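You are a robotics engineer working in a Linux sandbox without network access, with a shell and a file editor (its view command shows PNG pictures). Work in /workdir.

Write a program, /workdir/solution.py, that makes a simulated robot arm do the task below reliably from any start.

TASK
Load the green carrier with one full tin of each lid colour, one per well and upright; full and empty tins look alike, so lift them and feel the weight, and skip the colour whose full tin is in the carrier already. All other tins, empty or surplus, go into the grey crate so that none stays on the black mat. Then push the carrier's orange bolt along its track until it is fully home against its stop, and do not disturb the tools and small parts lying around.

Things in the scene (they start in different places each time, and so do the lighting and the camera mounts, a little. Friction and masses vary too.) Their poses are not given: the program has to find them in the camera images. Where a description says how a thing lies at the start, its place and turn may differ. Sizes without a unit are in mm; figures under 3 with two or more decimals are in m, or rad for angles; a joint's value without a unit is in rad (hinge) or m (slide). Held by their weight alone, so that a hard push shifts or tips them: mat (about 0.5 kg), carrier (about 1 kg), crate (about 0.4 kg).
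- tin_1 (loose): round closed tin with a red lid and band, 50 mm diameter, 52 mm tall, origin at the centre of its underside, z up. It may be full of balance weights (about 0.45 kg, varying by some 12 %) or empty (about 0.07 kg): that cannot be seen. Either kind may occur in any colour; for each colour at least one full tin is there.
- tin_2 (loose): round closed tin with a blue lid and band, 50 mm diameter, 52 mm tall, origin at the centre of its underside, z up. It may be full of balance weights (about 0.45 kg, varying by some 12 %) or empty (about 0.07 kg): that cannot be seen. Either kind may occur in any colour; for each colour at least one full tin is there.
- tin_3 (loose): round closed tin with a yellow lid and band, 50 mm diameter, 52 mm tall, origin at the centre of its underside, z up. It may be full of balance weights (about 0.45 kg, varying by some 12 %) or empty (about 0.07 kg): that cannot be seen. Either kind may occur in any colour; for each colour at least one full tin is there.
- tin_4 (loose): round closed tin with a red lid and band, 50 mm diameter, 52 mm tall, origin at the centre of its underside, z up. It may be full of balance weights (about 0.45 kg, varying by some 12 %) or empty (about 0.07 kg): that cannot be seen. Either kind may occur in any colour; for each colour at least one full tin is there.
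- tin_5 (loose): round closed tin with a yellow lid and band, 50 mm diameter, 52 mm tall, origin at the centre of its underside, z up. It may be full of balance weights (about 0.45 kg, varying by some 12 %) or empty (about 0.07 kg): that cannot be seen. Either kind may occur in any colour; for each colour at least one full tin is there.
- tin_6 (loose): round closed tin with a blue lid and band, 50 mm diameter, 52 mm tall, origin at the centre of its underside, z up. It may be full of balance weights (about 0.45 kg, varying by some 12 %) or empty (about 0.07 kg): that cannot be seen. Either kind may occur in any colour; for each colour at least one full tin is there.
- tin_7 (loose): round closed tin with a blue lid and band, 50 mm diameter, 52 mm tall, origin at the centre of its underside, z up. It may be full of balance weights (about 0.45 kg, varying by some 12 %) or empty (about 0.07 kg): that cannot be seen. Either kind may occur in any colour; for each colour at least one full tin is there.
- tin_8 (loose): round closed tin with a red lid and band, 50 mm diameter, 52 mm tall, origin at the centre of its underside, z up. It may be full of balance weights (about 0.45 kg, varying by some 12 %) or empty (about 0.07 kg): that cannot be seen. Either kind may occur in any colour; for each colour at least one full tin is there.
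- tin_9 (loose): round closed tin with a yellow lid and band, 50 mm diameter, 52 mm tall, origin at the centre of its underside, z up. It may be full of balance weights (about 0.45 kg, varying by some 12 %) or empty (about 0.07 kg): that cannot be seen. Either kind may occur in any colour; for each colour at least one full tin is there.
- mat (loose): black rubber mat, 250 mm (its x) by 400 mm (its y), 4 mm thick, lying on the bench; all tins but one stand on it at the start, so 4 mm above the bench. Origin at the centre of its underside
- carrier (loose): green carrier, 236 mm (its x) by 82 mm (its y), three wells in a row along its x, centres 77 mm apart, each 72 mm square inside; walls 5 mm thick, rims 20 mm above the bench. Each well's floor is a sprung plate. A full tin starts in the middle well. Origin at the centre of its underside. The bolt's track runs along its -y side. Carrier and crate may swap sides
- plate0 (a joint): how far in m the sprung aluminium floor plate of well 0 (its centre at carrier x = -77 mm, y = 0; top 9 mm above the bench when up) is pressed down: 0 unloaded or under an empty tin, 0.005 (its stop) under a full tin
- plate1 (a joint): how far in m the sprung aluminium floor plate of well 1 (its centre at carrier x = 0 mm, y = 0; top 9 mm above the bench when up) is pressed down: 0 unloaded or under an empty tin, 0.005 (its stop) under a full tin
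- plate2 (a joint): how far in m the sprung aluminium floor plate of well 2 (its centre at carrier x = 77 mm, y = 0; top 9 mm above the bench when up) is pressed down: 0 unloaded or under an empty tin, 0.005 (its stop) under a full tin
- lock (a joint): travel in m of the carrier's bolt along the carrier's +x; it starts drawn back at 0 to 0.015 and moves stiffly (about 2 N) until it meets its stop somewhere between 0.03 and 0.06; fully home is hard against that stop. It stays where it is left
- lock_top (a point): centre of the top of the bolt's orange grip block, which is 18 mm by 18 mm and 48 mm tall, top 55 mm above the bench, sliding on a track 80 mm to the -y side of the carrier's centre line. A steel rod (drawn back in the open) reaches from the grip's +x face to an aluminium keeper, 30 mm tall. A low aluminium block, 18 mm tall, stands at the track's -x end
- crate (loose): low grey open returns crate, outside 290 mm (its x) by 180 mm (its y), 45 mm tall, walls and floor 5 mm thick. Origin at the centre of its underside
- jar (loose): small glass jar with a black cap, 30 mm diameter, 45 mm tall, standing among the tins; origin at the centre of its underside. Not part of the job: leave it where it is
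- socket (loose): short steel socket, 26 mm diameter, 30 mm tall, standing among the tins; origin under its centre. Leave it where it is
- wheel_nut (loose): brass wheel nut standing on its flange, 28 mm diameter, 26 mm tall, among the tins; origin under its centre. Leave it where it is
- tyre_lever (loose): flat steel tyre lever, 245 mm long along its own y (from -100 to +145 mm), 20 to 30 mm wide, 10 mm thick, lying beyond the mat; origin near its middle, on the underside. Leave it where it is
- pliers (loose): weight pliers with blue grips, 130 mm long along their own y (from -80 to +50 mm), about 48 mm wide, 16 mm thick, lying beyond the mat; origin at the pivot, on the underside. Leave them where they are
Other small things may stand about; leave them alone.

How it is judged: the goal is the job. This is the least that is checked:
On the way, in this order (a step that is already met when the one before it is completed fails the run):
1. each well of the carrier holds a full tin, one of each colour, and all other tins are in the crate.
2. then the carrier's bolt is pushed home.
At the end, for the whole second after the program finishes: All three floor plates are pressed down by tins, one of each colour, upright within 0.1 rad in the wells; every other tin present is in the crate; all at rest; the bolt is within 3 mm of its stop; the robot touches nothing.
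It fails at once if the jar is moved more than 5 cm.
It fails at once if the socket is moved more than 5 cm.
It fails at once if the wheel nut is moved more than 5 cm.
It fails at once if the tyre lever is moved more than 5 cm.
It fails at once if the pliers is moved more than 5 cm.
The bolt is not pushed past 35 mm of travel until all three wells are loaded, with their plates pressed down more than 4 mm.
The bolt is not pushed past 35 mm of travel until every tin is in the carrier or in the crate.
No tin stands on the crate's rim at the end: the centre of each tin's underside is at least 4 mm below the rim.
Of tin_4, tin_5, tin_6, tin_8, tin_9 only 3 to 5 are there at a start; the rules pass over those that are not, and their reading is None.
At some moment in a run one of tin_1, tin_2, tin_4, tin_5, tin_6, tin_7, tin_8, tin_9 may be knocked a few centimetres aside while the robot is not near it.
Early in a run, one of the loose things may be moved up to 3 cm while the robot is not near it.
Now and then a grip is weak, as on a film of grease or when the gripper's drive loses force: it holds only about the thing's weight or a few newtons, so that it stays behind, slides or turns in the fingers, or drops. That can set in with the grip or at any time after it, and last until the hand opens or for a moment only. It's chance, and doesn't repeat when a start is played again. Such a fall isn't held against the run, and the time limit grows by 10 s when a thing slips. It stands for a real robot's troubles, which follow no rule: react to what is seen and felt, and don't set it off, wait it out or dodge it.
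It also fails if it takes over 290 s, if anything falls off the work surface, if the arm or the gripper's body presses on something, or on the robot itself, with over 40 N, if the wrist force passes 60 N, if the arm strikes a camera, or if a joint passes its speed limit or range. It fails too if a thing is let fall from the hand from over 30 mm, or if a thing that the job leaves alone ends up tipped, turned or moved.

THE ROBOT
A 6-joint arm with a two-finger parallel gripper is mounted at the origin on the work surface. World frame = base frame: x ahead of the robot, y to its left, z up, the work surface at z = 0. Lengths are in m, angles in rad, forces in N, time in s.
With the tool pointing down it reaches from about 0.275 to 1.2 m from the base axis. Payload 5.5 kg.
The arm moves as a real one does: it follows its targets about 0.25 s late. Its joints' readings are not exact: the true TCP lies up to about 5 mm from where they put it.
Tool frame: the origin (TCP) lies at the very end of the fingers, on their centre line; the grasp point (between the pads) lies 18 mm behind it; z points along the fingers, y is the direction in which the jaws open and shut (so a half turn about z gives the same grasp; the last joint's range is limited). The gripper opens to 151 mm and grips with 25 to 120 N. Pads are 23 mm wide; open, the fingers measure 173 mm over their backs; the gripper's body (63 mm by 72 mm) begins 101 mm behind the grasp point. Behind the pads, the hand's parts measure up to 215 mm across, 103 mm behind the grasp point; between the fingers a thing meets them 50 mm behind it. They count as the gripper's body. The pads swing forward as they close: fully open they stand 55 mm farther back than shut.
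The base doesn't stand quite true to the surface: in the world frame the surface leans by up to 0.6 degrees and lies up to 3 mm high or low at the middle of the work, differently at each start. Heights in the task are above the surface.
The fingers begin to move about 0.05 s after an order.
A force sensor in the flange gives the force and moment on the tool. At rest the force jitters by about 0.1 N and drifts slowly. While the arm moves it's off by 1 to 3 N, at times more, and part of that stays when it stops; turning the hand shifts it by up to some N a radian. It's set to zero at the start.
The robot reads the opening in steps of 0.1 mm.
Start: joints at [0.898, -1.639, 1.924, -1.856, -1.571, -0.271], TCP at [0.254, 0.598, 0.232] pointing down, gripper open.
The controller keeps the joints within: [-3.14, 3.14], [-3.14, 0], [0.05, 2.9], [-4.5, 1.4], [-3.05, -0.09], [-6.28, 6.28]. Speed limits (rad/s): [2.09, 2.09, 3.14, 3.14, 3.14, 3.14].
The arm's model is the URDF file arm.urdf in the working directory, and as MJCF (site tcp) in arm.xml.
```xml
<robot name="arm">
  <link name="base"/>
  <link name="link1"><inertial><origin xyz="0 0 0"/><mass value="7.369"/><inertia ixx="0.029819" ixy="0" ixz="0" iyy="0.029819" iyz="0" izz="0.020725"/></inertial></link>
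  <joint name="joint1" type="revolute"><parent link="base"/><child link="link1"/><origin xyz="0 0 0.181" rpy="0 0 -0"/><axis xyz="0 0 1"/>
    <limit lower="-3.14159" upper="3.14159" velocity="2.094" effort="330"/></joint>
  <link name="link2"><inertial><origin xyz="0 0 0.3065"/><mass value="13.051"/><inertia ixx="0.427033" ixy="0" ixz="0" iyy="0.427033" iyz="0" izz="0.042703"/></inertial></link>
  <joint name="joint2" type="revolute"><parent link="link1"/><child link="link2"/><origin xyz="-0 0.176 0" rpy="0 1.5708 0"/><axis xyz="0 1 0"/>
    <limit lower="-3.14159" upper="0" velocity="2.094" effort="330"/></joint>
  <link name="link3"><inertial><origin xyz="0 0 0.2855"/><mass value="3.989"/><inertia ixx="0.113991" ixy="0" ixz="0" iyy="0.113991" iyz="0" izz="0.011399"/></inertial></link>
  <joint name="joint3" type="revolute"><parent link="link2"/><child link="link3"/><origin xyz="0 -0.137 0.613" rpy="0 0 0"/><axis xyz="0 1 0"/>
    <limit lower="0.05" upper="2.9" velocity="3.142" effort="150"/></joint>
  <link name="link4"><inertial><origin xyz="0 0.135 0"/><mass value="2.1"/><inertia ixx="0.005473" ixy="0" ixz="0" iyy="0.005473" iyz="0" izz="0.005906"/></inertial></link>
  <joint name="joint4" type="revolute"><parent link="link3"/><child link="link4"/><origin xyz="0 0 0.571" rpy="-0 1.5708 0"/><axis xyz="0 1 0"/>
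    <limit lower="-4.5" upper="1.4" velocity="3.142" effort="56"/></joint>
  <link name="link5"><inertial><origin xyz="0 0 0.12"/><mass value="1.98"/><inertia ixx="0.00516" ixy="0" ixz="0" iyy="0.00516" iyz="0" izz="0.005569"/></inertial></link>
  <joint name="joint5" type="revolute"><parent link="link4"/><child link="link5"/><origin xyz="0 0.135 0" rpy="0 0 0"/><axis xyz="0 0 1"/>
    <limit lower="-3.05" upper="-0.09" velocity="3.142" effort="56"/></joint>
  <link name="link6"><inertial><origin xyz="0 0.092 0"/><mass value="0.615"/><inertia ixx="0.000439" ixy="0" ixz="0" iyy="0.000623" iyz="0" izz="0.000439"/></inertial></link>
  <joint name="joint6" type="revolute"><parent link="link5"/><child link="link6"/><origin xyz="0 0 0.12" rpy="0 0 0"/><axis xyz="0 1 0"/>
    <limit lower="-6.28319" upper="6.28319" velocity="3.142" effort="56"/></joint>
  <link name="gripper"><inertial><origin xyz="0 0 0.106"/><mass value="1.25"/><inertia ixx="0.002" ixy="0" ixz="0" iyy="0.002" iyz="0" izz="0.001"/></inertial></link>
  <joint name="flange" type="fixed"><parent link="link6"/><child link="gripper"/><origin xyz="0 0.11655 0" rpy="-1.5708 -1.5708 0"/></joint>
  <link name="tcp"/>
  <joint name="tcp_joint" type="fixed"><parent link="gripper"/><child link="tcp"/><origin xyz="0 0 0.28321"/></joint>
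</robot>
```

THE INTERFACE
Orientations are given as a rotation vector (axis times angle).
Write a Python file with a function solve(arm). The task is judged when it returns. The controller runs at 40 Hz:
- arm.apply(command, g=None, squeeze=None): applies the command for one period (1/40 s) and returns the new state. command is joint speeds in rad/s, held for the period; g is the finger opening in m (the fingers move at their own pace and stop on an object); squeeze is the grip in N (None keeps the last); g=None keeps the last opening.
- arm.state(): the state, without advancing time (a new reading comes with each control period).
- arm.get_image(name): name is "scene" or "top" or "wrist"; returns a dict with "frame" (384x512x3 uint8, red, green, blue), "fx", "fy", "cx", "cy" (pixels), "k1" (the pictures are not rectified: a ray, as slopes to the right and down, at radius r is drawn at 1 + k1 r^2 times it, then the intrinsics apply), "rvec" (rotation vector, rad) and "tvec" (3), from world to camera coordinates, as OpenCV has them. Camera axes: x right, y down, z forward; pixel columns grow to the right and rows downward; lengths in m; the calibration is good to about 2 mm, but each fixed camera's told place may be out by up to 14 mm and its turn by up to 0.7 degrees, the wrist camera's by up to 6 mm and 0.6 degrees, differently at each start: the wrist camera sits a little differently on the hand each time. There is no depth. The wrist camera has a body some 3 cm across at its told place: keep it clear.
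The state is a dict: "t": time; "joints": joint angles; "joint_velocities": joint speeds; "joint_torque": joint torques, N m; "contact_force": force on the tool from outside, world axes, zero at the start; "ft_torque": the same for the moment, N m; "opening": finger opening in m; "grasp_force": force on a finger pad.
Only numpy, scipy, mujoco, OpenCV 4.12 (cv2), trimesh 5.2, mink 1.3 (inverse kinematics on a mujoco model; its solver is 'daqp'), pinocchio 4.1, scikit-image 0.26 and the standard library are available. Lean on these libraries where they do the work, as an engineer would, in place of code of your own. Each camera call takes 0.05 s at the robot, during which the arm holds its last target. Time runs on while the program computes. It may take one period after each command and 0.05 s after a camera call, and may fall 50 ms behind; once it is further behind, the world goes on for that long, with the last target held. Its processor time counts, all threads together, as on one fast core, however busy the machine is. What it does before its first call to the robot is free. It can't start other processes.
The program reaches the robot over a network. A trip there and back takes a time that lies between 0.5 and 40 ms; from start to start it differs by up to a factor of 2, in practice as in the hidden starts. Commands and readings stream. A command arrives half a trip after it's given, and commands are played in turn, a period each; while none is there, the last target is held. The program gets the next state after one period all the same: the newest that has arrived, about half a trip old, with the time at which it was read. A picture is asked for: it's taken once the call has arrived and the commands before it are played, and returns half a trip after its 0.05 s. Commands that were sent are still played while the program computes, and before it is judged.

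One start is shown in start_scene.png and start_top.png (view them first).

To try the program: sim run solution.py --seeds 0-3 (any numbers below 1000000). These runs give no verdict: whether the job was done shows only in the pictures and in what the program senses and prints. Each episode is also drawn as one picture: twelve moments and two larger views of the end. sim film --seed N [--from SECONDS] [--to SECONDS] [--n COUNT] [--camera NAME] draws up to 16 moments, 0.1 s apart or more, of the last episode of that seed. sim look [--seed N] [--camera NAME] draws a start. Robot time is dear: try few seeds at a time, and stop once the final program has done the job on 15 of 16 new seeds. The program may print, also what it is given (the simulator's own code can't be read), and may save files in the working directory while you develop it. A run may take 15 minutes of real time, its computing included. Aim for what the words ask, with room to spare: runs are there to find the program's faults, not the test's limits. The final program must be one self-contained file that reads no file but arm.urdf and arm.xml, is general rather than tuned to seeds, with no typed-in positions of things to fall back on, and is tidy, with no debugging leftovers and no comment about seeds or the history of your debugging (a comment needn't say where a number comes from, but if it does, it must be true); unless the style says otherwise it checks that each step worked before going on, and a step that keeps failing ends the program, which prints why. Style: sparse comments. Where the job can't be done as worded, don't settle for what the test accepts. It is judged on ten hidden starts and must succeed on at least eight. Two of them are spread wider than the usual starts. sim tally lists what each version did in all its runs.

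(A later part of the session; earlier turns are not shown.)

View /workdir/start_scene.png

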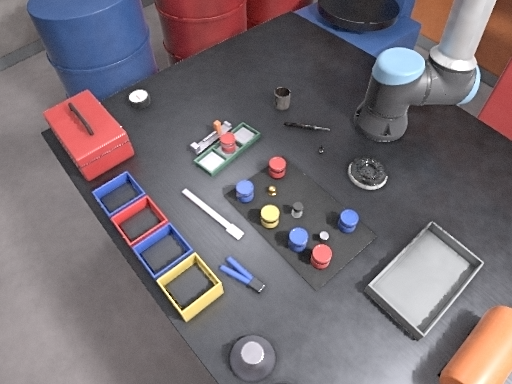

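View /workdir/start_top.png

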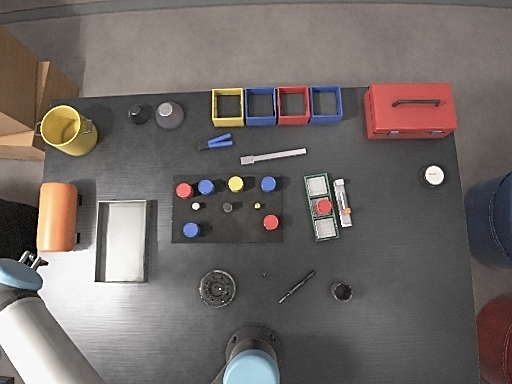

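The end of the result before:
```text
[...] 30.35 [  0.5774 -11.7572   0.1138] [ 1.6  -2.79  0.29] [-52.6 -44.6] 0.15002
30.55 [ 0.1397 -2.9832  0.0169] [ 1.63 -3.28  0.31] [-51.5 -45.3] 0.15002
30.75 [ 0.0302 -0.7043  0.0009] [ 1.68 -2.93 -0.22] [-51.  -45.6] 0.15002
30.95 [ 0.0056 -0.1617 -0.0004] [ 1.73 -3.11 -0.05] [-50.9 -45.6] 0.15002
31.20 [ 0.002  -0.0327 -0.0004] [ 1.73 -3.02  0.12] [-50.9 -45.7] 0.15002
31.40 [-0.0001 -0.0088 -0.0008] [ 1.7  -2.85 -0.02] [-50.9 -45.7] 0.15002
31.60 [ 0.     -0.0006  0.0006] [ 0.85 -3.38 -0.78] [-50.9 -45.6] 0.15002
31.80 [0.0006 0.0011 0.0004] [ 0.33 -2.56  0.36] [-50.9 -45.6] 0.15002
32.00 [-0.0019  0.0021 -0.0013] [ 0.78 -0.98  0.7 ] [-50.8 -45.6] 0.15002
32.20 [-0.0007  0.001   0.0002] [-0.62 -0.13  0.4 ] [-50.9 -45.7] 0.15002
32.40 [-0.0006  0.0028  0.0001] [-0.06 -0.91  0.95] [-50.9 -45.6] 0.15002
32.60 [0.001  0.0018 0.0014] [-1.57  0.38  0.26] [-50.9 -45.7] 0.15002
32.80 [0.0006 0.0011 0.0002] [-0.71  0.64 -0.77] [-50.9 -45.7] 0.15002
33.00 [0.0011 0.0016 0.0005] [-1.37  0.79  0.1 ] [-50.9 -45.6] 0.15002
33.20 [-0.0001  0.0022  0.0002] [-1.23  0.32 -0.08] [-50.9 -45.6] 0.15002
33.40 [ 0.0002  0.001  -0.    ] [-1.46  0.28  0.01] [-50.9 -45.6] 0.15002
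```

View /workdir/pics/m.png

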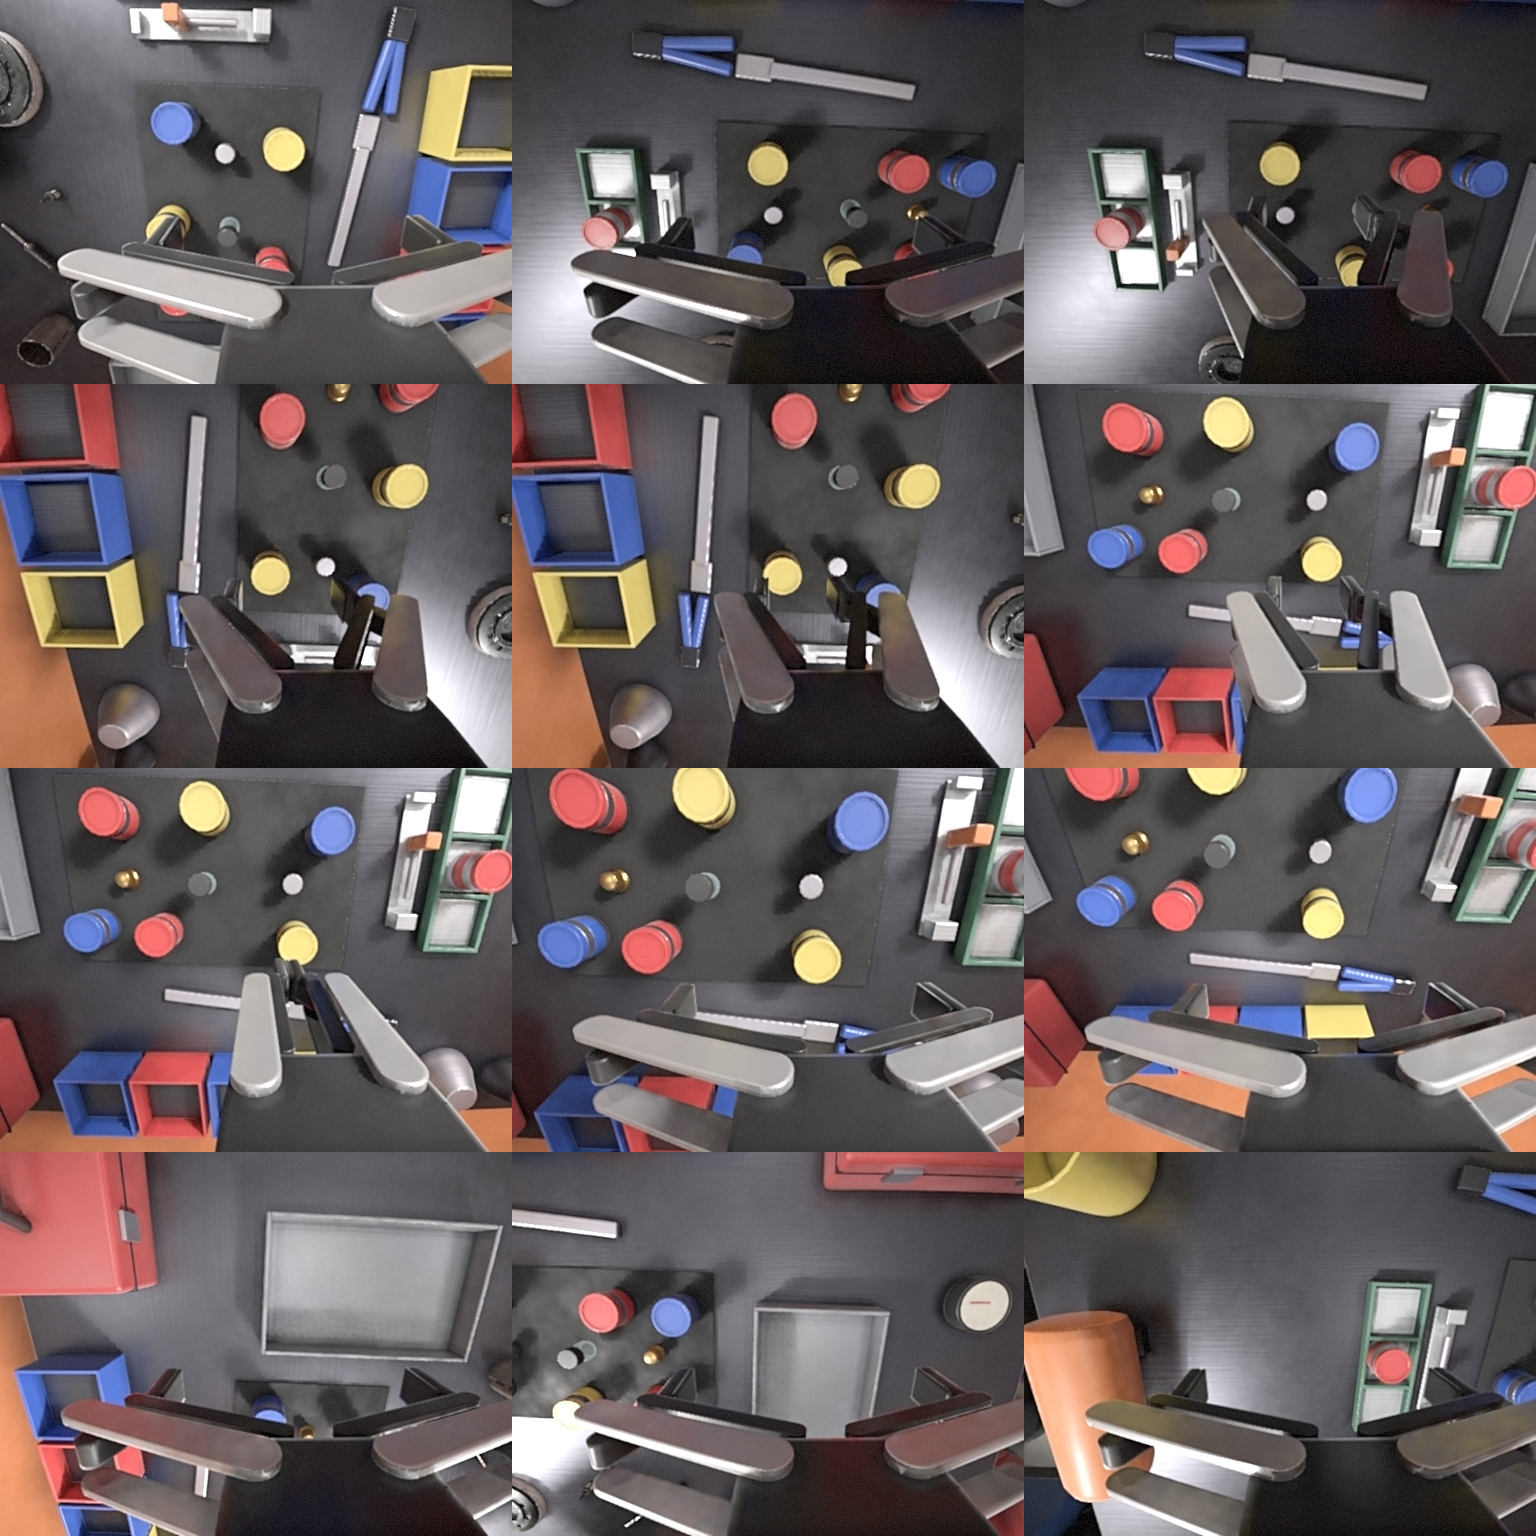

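```bash
cd /workdir; python -c "
import pickle,cv2,numpy as np
log,shots=pickle.load(open('data/p1_33434.pkl','rb'))
W=[s['frame'][...,::-1] for s in shots if s['name']=='wrist']
S=[s['frame'][...,::-1] for s in shots if s['name']=='scene']
cv2.imwrite('pics/m.png',cv2.resize(W[8][:230],None,fx=3,fy=3,interpolation=cv2.INTER_CUBIC))
cv2.imwrite('pics/m2.png',np.hstack([cv2.resize(s[0:300,150:400],None,fx=2.5,fy=2.5,interpolation=cv2.INTER_CUBIC) for s in S[1:]]))
"
```

View /workdir/pics/m.png

View /workdir/pics/m2.png

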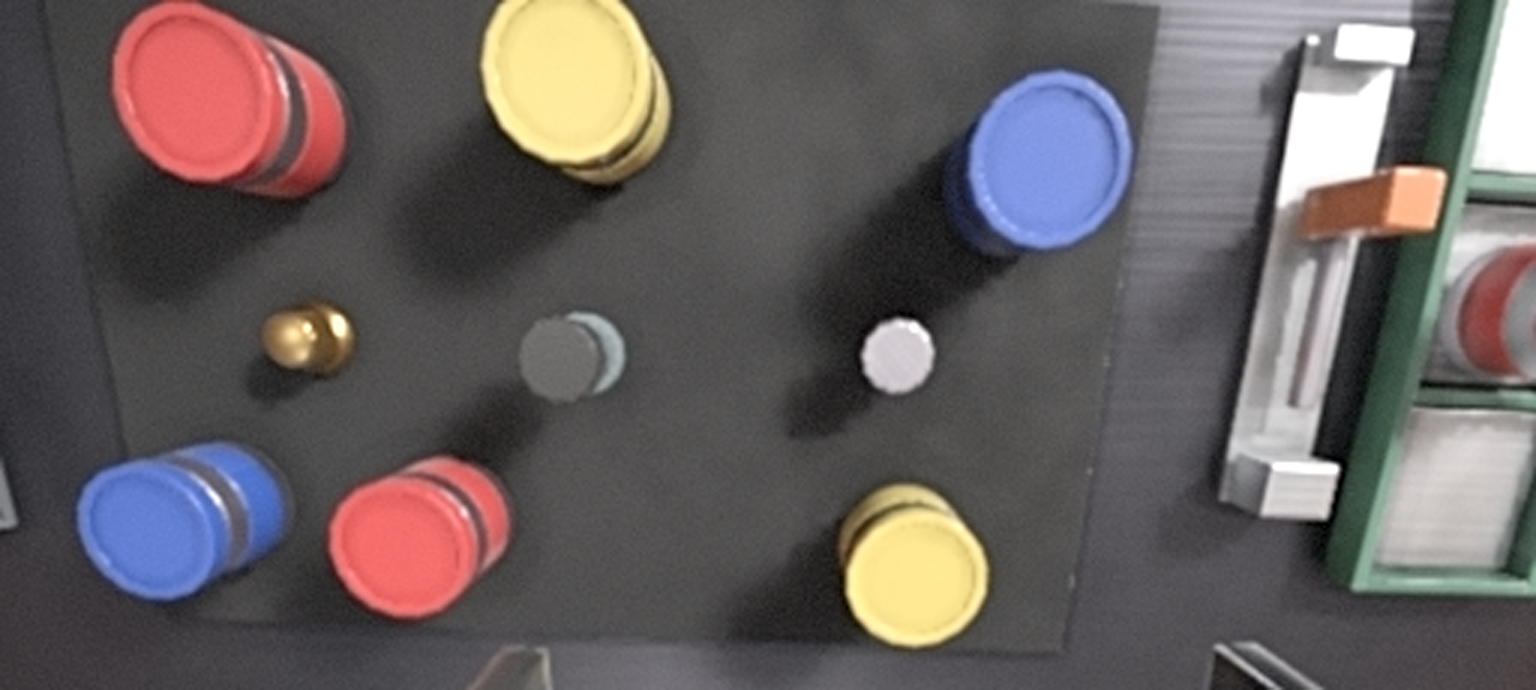

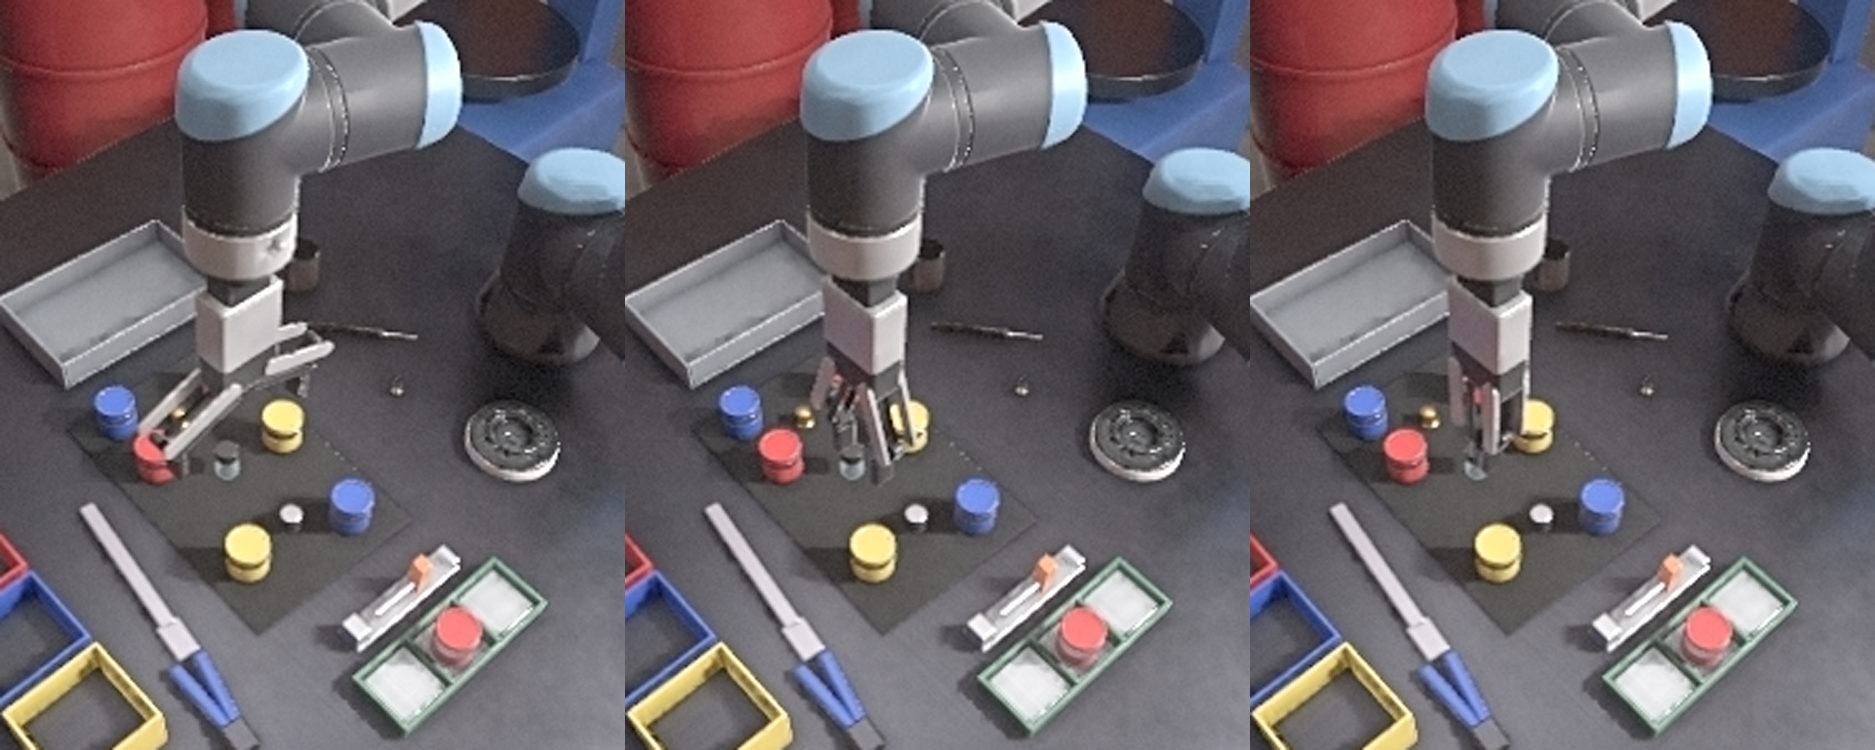

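```bash
cd /workdir; cat > dev/vision.py <<'E'
"""Sort tins by weight into a carrier and a crate, then push the carrier's bolt home."""
from dataclasses import dataclass

import cv2
import mujoco
import numpy as np
from scipy.ndimage import uniform_filter1d
from scipy.optimize import least_squares
from scipy.spatial.transform import Rotation

cv2.setNumThreads(1)

COLOURS = ("red", "yellow", "blue")
TIN_R, TIN_H = 0.025, 0.052
MAT_H, CRATE_FLOOR, PLATE_DOWN = 0.004, 0.005, 0.004
LID_H = MAT_H + TIN_H
CARRIER_RIM, CRATE_RIM, BOLT_TOP = 0.020, 0.045, 0.055
WELLS, TRACK_Y, BOLT_HALF = (-0.077, 0.0, 0.077), -0.080, 0.009
# The part of the arm's reach that is searched: centre and half sizes.
SEARCH = (0.62, 0.0), (0.42, 0.78)


def unit(angle):
    return np.stack([np.cos(angle), np.sin(angle)], -1)


def norm(v):
    return np.linalg.norm(v, axis=-1)


def turned(points, angle):
    c, s = np.cos(angle), np.sin(angle)
    return np.asarray(points) @ np.array([[c, s], [-s, c]])


def to_world(pose, points):
    return turned(points, pose[2]) + pose[:2]


def to_local(pose, points):
    return turned(np.asarray(points) - pose[:2], -pose[2])


@dataclass(eq=False)
class Tin:
    colour: str
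    xy: np.ndarray
    axis: np.ndarray = None  # towards the lid; None when it stands upright
    weight: float = None


# ---------------------------------------------------------------- vision

class Calibration:
    """Corrections to the told camera poses, and the bench plane in the arm's own frame."""

    def __init__(self):
        self.mount = {name: np.zeros(6) for name in ("wrist", "top")}
        self.plane = np.zeros(3)

    def point(self, xy, height):
        xy = np.asarray(xy, float)
        z = height + self.plane[0] + (xy - SEARCH[0]) @ self.plane[1:]
        return np.concatenate([xy, z[..., None]], -1)


class View:
    """One picture. Rows from clear_rows down may show the hand and are ignored."""

    def __init__(self, name, shot, calib, clear_rows=384):
        self.name, self.shot, self.calib, self.clear_rows = name, shot, calib, clear_rows
        self.told_rot = Rotation.from_rotvec(shot["rvec"]).as_matrix()
        self.told_eye = -self.told_rot.T @ shot["tvec"]
        self.focal = np.array([shot["fx"], shot["fy"]])
        self.centre = np.array([shot["cx"], shot["cy"]])
        r, g, b = cv2.split(shot["frame"].astype(np.float32))
        self.channel = {
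            "red": r - np.maximum(g, b) - 2 * np.maximum(g - b - 10, 0),
            "yellow": np.minimum(r, g) - b - np.maximum(r - g - 25, 0),
            "blue": b - np.maximum(r, g),
            "orange": np.minimum(r - g, 2 * (g - b)),
            "green": 150 * (g - np.maximum(r, b)) / (g + 40),
            "grey": (r + g + b) / 3,
        }

    @property
    def eye(self):
        return self.told_eye + self.calib.mount[self.name][:3] @ self.told_rot

    @property
    def rot(self):
        return cv2.Rodrigues(self.calib.mount[self.name][3:])[0] @ self.told_rot

    def project(self, points):
        cam = (points - self.eye) @ self.rot.T
        slope = cam[..., :2] / np.maximum(cam[..., 2:], 1e-3)
        r2 = np.minimum((slope ** 2).sum(-1, keepdims=True), 2.0)
        return slope * (1 + self.shot["k1"] * r2) * self.focal + self.centre

    def pixel(self, xy, height):
        return self.project(self.calib.point(xy, height))

    def clear(self, px):
        return ((px > 1) & (px < (self.shot["frame"].shape[1] - 2, self.clear_rows - 2))).all(-1)

    def sample(self, channel, px):
        return cv2.remap(self.channel[channel], px.astype(np.float32), None, cv2.INTER_LINEAR,
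                         borderMode=cv2.BORDER_REPLICATE)

    def lean(self, xy, height):
        """How far, seen from above, a point shifts per unit of depth below this height."""
        sight = self.eye - self.calib.point(xy, height)
        return sight[..., :2] / sight[..., 2:]

    def covers(self, xy, height, radius):
        return self.clear(self.pixel(xy + radius * unit(np.arange(8) * np.pi / 4), height)).all()


def grid(centre, half, step):
    axes = [np.arange(-round(h / step), round(h / step) + 1) * step
            for h in np.broadcast_to(half, 2)]
    return np.stack(np.meshgrid(*axes), -1) + centre


def disc(radius):
    return (norm(grid(0, np.ceil(radius), 1)) <= radius).astype(np.uint8)


def fit_lid(view, colour, xy, height=LID_H):
    """Circle through the lid's far edge, where the tin's side is hidden; None if not a lid."""
    rays = unit(np.arange(48) * np.pi / 24)
    radii = TIN_R + np.arange(-0.008, 0.0081, 0.0005)
    for _ in range(3):
        use = rays[rays @ view.lean(xy, height) < 0.04]
        px = view.pixel(xy + use[:, None] * radii[:, None], height)
        profile = view.sample(colour, px)
        drop = np.maximum(profile[:, :-2] - profile[:, 2:], 0)
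        peak = drop.argmax(1)
        weight = drop * (abs(np.arange(drop.shape[1]) - peak[:, None]) <= 5) + 1e-9
        edge = weight @ radii[1:-1] / weight.sum(1) - TIN_R
        good = view.clear(px).all(1) & (profile[:, -1] < 0.6 * profile[:, 0])
        if good.sum() < 0.6 * len(use):
            return None
        fit = least_squares(lambda d: use[good] @ d - edge[good], np.zeros(2),
                            jac=lambda d: use[good], loss="cauchy", f_scale=0.001)
        xy = xy + fit.x
    tolerance = 0.0025 if view.name == "top" else 0.0017
    face = view.sample(colour, view.pixel(xy + rays[:, None] * [[0.006], [0.013], [0.020]], height))
    if (abs(fit.fun) < tolerance).sum() < 0.7 * len(use) or face.min() < 0.55 * np.median(face):
        return None
    return xy


def find_upright(view, centre, half):
    step = 0.0025
    cells = grid(centre, half, step)
    px = view.pixel(cells, LID_H)
    clear = view.clear(px)
    tins = []
    for colour in COLOURS:
        mask = ((view.sample(colour, px) > 28) & clear).astype(np.uint8)
        depth = cv2.distanceTransform(mask, cv2.DIST_L2, 5) * step
        count, labels = cv2.connectedComponents((depth > 0.8 * TIN_R).astype(np.uint8))
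        for label in range(1, count):
            core = labels == label
            if depth[core].max() > 1.35 * TIN_R or core.sum() > 150:
                continue
            xy = fit_lid(view, colour, cells[core].mean(0))
            if xy is not None and all(norm(xy - t.xy) > 1.6 * TIN_R for t in tins):
                tins.append(Tin(colour, xy))
    return tins


def rectangle(x, half_x, half_y, sign=1):
    """Points on a rectangle's sides, as rows of x, y and the outward (or inward) normal."""
    rows = []
    for side in (-1, 1):
        rows += [(x + u, side * half_y, 0, side * sign) for u in np.arange(-half_x, half_x, 0.002)]
        rows += [(x + side * half_x, v, side * sign, 0) for v in np.arange(-half_y, half_y, 0.002)]
    return np.array(rows)


CARRIER_EDGES = np.vstack([rectangle(0, 0.118, 0.041)]
                          + [rectangle(x, 0.036, 0.036, -1) for x in WELLS])
CRATE_EDGES = np.vstack([rectangle(0, 0.145, 0.090), rectangle(0, 0.140, 0.085, -1)])


def match_edges(view, channel, edges, height, signed, centre, reach, angles, step, blur):
    """Pose (x, y, angle) at which the edges agree best with the picture, and the agreement."""
    size = norm(edges[:, :2]).max() + step
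    cells = grid(centre, np.add(reach, size), step)
    px = view.pixel(cells, height)
    image = view.sample(channel, px)
    gradient = (cv2.Sobel(image, cv2.CV_32F, 1, 0) + 1j * cv2.Sobel(image, cv2.CV_32F, 0, 1)) / 8
    order = 1 if signed else 2
    strength = abs(gradient) / (abs(gradient) + 4) * view.clear(px)
    field = strength * np.exp(1j * order * np.angle(gradient))
    field = cv2.GaussianBlur(np.dstack([field.real, field.imag]).astype(np.float32), (0, 0), blur)
    n = round(size / step)
    best = -np.inf, None
    for angle in angles:
        col, row = (np.round(turned(edges[:, :2], angle) / step).astype(int) + n).T
        template = np.zeros((2 * n + 1, 2 * n + 1, 2), np.float32)
        np.add.at(template, (row, col), unit(order * (np.arctan2(edges[:, 3], edges[:, 2]) + angle)))
        _, score, _, (col, row) = cv2.minMaxLoc(cv2.matchTemplate(field, template, cv2.TM_CCORR))
        if score > best[0]:
            best = score, np.append(cells[row + n, col + n], angle)
    score, pose = best
    seen = view.clear(view.pixel(to_world(pose, edges[:, :2]), height)).sum()
    return pose, score / max(seen, len(edges) / 4)


def search_box(view, channel, edges, height, signed):
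    return match_edges(view, channel, edges, height, signed, SEARCH[0], np.subtract(SEARCH[1], 0.1),
                       np.radians(np.arange(-90, 90, 4)), 0.004, 0.8)


def refine_box(view, channel, edges, height, signed, pose):
    if signed:  # a wall's top edge borders another colour only where its face is hidden
        edges = edges[((edges[:, :2] - to_local(pose, view.eye[:2])) * edges[:, 2:]).sum(1) > -0.02]
    for reach, span, step in ((0.045, 12, 0.003), (0.005, 2, 0.001)):
        angles = pose[2] + np.radians(np.linspace(-span, span, 9))
        pose, score = match_edges(view, channel, edges, height, signed, pose[:2], reach, angles,
                                  step, 0.8)
    return pose, score


def calibrate(calib, name, views, tins, fit_plane):
    """Bundle adjustment of one camera's mount on the lids of standing tins."""
    sightings = []
    for view in views:
        seen = find_upright(view, np.mean([t.xy for t in tins], 0), (0.35, 0.6))
        pairs = [(i, s.xy) for i, t in enumerate(tins) for s in seen
                 if s.colour == t.colour and norm(s.xy - t.xy) < 0.04]
        if pairs:
            index, xy = map(np.array, zip(*pairs))
            sightings.append((view, index, view.pixel(xy, LID_H)))
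    spread = np.repeat([0.004, 0.007, 0.006, 0.008], [3, 3, 1, 2])

    def residual(p):
        calib.mount[name], calib.plane, xy = p[:6], p[6:9], p[9:].reshape(-1, 2)
        return np.concatenate([(v.pixel(xy[i], LID_H) - px).ravel() / 0.4 for v, i, px in sightings]
                              + [p[:9] / spread, (p[9:] - start[9:]) / 0.1])

    start = np.concatenate([calib.mount[name], calib.plane] + [t.xy for t in tins])
    fit = least_squares(residual, start, loss="soft_l1", f_scale=2, x_scale=0.005, max_nfev=25)
    errors = residual(fit.x)[:-len(start)] * 0.4
    for tin, xy in zip(tins, fit.x[9:].reshape(-1, 2)):
        tin.xy = xy
    return errors, fit
E
cat > dev/a2.py <<'E'
import pickle,sys,time
sys.path.insert(0,'dev')
from vision import *
np.set_printoptions(precision=4,suppress=True,linewidth=160)
log,shots=pickle.load(open('data/p1_33434.pkl','rb'))
cal=Calibration()
top=View('top',shots[0],cal)
t=time.time();tins=find_upright(top,*SEARCH);print(time.time()-t,tins)
t=time.time();car=search_box(top,'green',CARRIER_EDGES,CARRIER_RIM,True);print(car,time.time()-t)
t=time.time();cr=search_box(top,'grey',CRATE_EDGES,CRATE_RIM,False);print(cr,time.time()-t)
W=[View('wrist',s,cal,185) for s in shots if s['name']=='wrist']
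for v in W:
    t=time.time();f=find_upright(v,v.eye[:2],.35);print('%.3f'%(time.time()-t),[(x.colour,x.xy) for x in f])
for k in range(2):
    t=time.time();e,fit=calibrate(cal,'wrist',W[1:],tins,True);print(time.time()-t,len(e),e.std(),cal.mount['wrist'],cal.plane)
    print(np.sqrt(np.diag(np.linalg.inv(fit.jac.T@fit.jac)))[:9])
print(e.round(1)); print(tins)
for i in (2,3,6,12,13):
    t=time.time();print('car',i,refine_box(W[i],'green',CARRIER_EDGES,CARRIER_RIM,True,car[0]),time.time()-t)
for i in (10,11):
    print('crate',i,refine_box(W[i],'grey',CRATE_EDGES,CRATE_RIM,False,cr[0]))
print(refine_box(top,'grey',CRATE_EDGES,CRATE_RIM,False,cr[0]))
ims=[]
for s in range(3,15):
    sh=dict(shots[0],frame=cv2.imread(f'pics/look_{s}.png')[...,::-1].copy()); v=View('top',sh,Calibration())
    f=find_upright(v,*SEARCH); a=search_box(v,'green',CARRIER_EDGES,CARRIER_RIM,True); b=search_box(v,'grey',CRATE_EDGES,CRATE_RIM,False)
    print(s,len(f),a,b)
    im=sh['frame'][...,::-1].copy()
    for x in f: cv2.circle(im,tuple(v.pixel(x.xy,LID_H).round().astype(int)),2,(0,0,0),-1)
    for (p,_),E,h in((a,CARRIER_EDGES,.02),(b,CRATE_EDGES,.045)):
        for q in v.pixel(to_world(p,E[::4,:2]),h).round().astype(int): im[q[1],q[0]]=(255,0,255)
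    ims.append(im[60:320])
cv2.imwrite('pics/m.png',np.vstack([np.hstack(ims[i:i+3]) for i in range(0,12,3)]))
E
python dev/a2.py
```

View /workdir/pics/m.png

```text
0.07573699951171875 [Tin(colour='red', xy=array([ 0.4509, -0.2059]), axis=None, weight=None), Tin(colour='red', xy=array([ 0.5987, -0.1623]), axis=None, weight=None), Tin(colour='red', xy=array([0.5157, 0.2599]), axis=None, weight=None), Tin(colour='blue', xy=array([ 0.5924, -0.2545]), axis=None, weight=None), Tin(colour='blue', xy=array([0.4724, 0.0578]), axis=None, weight=None)]
(array([ 0.916 , -0.116 , -1.5708]), np.float64(0.12510231526692708)) 0.2722744941711426
(array([ 0.456 , -0.448 , -0.0349]), np.float64(0.7184032274329144)) 0.23426318168640137
0.017 []
0.013 [('yellow', array([0.6106, 0.0245])), ('blue', array([0.4687, 0.0597]))]
0.008 []
0.009 []
0.015 [('red', array([ 0.5955, -0.1587])), ('yellow', array([ 0.4416, -0.0853]))]
0.015 [('red', array([ 0.5955, -0.1587])), ('yellow', array([ 0.4414, -0.0854]))]
0.019 [('red', array([ 0.4493, -0.2056])), ('yellow', array([ 0.4451, -0.0873])), ('blue', array([0.4709, 0.0645]))]
0.018 [('red', array([ 0.4492, -0.2054])), ('yellow', array([ 0.4452, -0.0873])), ('blue', array([0.4711, 0.0647]))]
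0.013 [('blue', array([0.471 , 0.0651]))]
0.019 [('red', array([ 0.5993, -0.1597])), ('yellow', array([0.6111, 0.0292])), ('blue', array([ 0.5923, -0.2532])), ('blue', array([0.4723, 0.0646]))]
0.008 []
0.013 [('red', array([ 0.593, -0.152]))]
0.008 []
0.008 []
0.3410189151763916 24 0.1443834776151982 [-0.     -0.0029  0.0028  0.0047  0.0017 -0.003 ] [ 0.0063 -0.0067  0.0109]
[0.0018 0.0016 0.0013 0.0048 0.0049 0.0024 0.0015 0.0083 0.0067]
0.32152748107910156 24 0.09489985149254503 [-0.     -0.0032  0.0039  0.0034  0.0015 -0.0034] [ 0.0024 -0.0021  0.0029]
[0.0018 0.0016 0.0013 0.0048 0.0048 0.0024 0.0014 0.0074 0.0058]
[ 0.2 -0.1  0.1  0.1  0.1  0.1  0.   0.  -0.1  0.  -0.  -0.  -0.1  0.1  0.  -0.2 -0.2  0.1  0.  -0.   0.   0.   0.  -0.1]
[Tin(colour='red', xy=array([ 0.4497, -0.2007]), axis=None, weight=None), Tin(colour='red', xy=array([ 0.5961, -0.1569]), axis=None, weight=None), Tin(colour='red', xy=array([0.5157, 0.2599]), axis=None, weight=None), Tin(colour='blue', xy=array([ 0.589 , -0.2482]), axis=None, weight=None), Tin(colour='blue', xy=array([0.4722, 0.0615]), axis=None, weight=None)]
car 2 (array([ 0.866 , -0.157 , -1.8064]), 0.01286870470413795) 0.053334951400756836
car 3 (array([ 0.868 , -0.136 , -1.8151]), 0.005891674986252418) 0.05216646194458008
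car 6 (array([ 0.866 , -0.166 , -1.8151]), 0.0) 0.05132269859313965
car 12 (array([ 0.866 , -0.166 , -1.8151]), 0.0) 0.05059981346130371
car 13 (array([ 0.866 , -0.166 , -1.8151]), 0.0) 0.051549434661865234
crate 10 (array([ 0.452 , -0.437 , -0.0436]), np.float64(0.7349757648887435))
crate 11 (array([ 0.452 , -0.439 , -0.0349]), np.float64(0.7198167047580751))
(array([ 0.455 , -0.446 , -0.0436]), np.float64(0.6579116821289063))
3 4 (array([ 0.912 , -0.244 , -1.5708]), np.float64(0.11327854410807292)) (array([ 0.452 , -0.44  , -0.1047]), np.float64(0.7247600389563519))
4 2 (array([ 0.908, -0.104, -1.501]), np.float64(0.14391243489583333)) (array([ 0.556 , -0.344 , -0.0349]), np.float64(0.7167171312415082))
5 4 (array([ 0.852, -0.66 , -1.501]), np.float64(0.13212422688802083)) (array([ 0.516 ,  0.376 , -0.1047]), np.float64(0.6933385434358016))
6 5 (array([ 0.916 , -0.116 , -1.5708]), np.float64(0.12510231526692708)) (array([ 0.456 , -0.448 , -0.0349]), np.float64(0.7184032274329144))
7 4 (array([ 0.92 , -0.152, -1.501]), np.float64(0.11559950764973959)) (array([0.408 , 0.284 , 0.1047]), np.float64(0.6542112930961277))
8 6 (array([ 0.88  , -0.244 , -1.5708]), np.float64(0.12193754069010417)) (array([ 0.416 , -0.336 ,  0.0349]), np.float64(0.659153415845788))
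9 3 (array([ 0.92  , -0.136 , -1.5708]), np.float64(0.13494052124023437)) (array([0.48  , 0.38  , 0.1047]), np.float64(0.6682190604831861))
10 6 (array([ 0.892, -0.252, -1.501]), np.float64(0.12333156331380209)) (array([ 0.424 , -0.512 ,  0.1745]), np.float64(0.6452543175738791))
11 3 (array([ 0.912, -0.252, -1.501]), np.float64(0.12306220499674479)) (array([ 0.512 , -0.472 , -0.1047]), np.float64(0.6909427808678669))
12 2 (array([ 0.904 , -0.132 , -1.5708]), np.float64(0.14771903483072918)) (array([0.456 , 0.4   , 0.1047]), np.float64(0.7411030644955843))
13 5 (array([ 0.908, -0.24 , -1.501]), np.float64(0.13089711507161458)) (array([ 0.476 ,  0.38  , -0.1047]), np.float64(0.6661589249320652))
14 3 (array([ 0.924 , -0.136 , -1.5708]), np.float64(0.12943070475260415)) (array([0.404 , 0.42  , 0.1047]), np.float64(0.7411534848420517))
```

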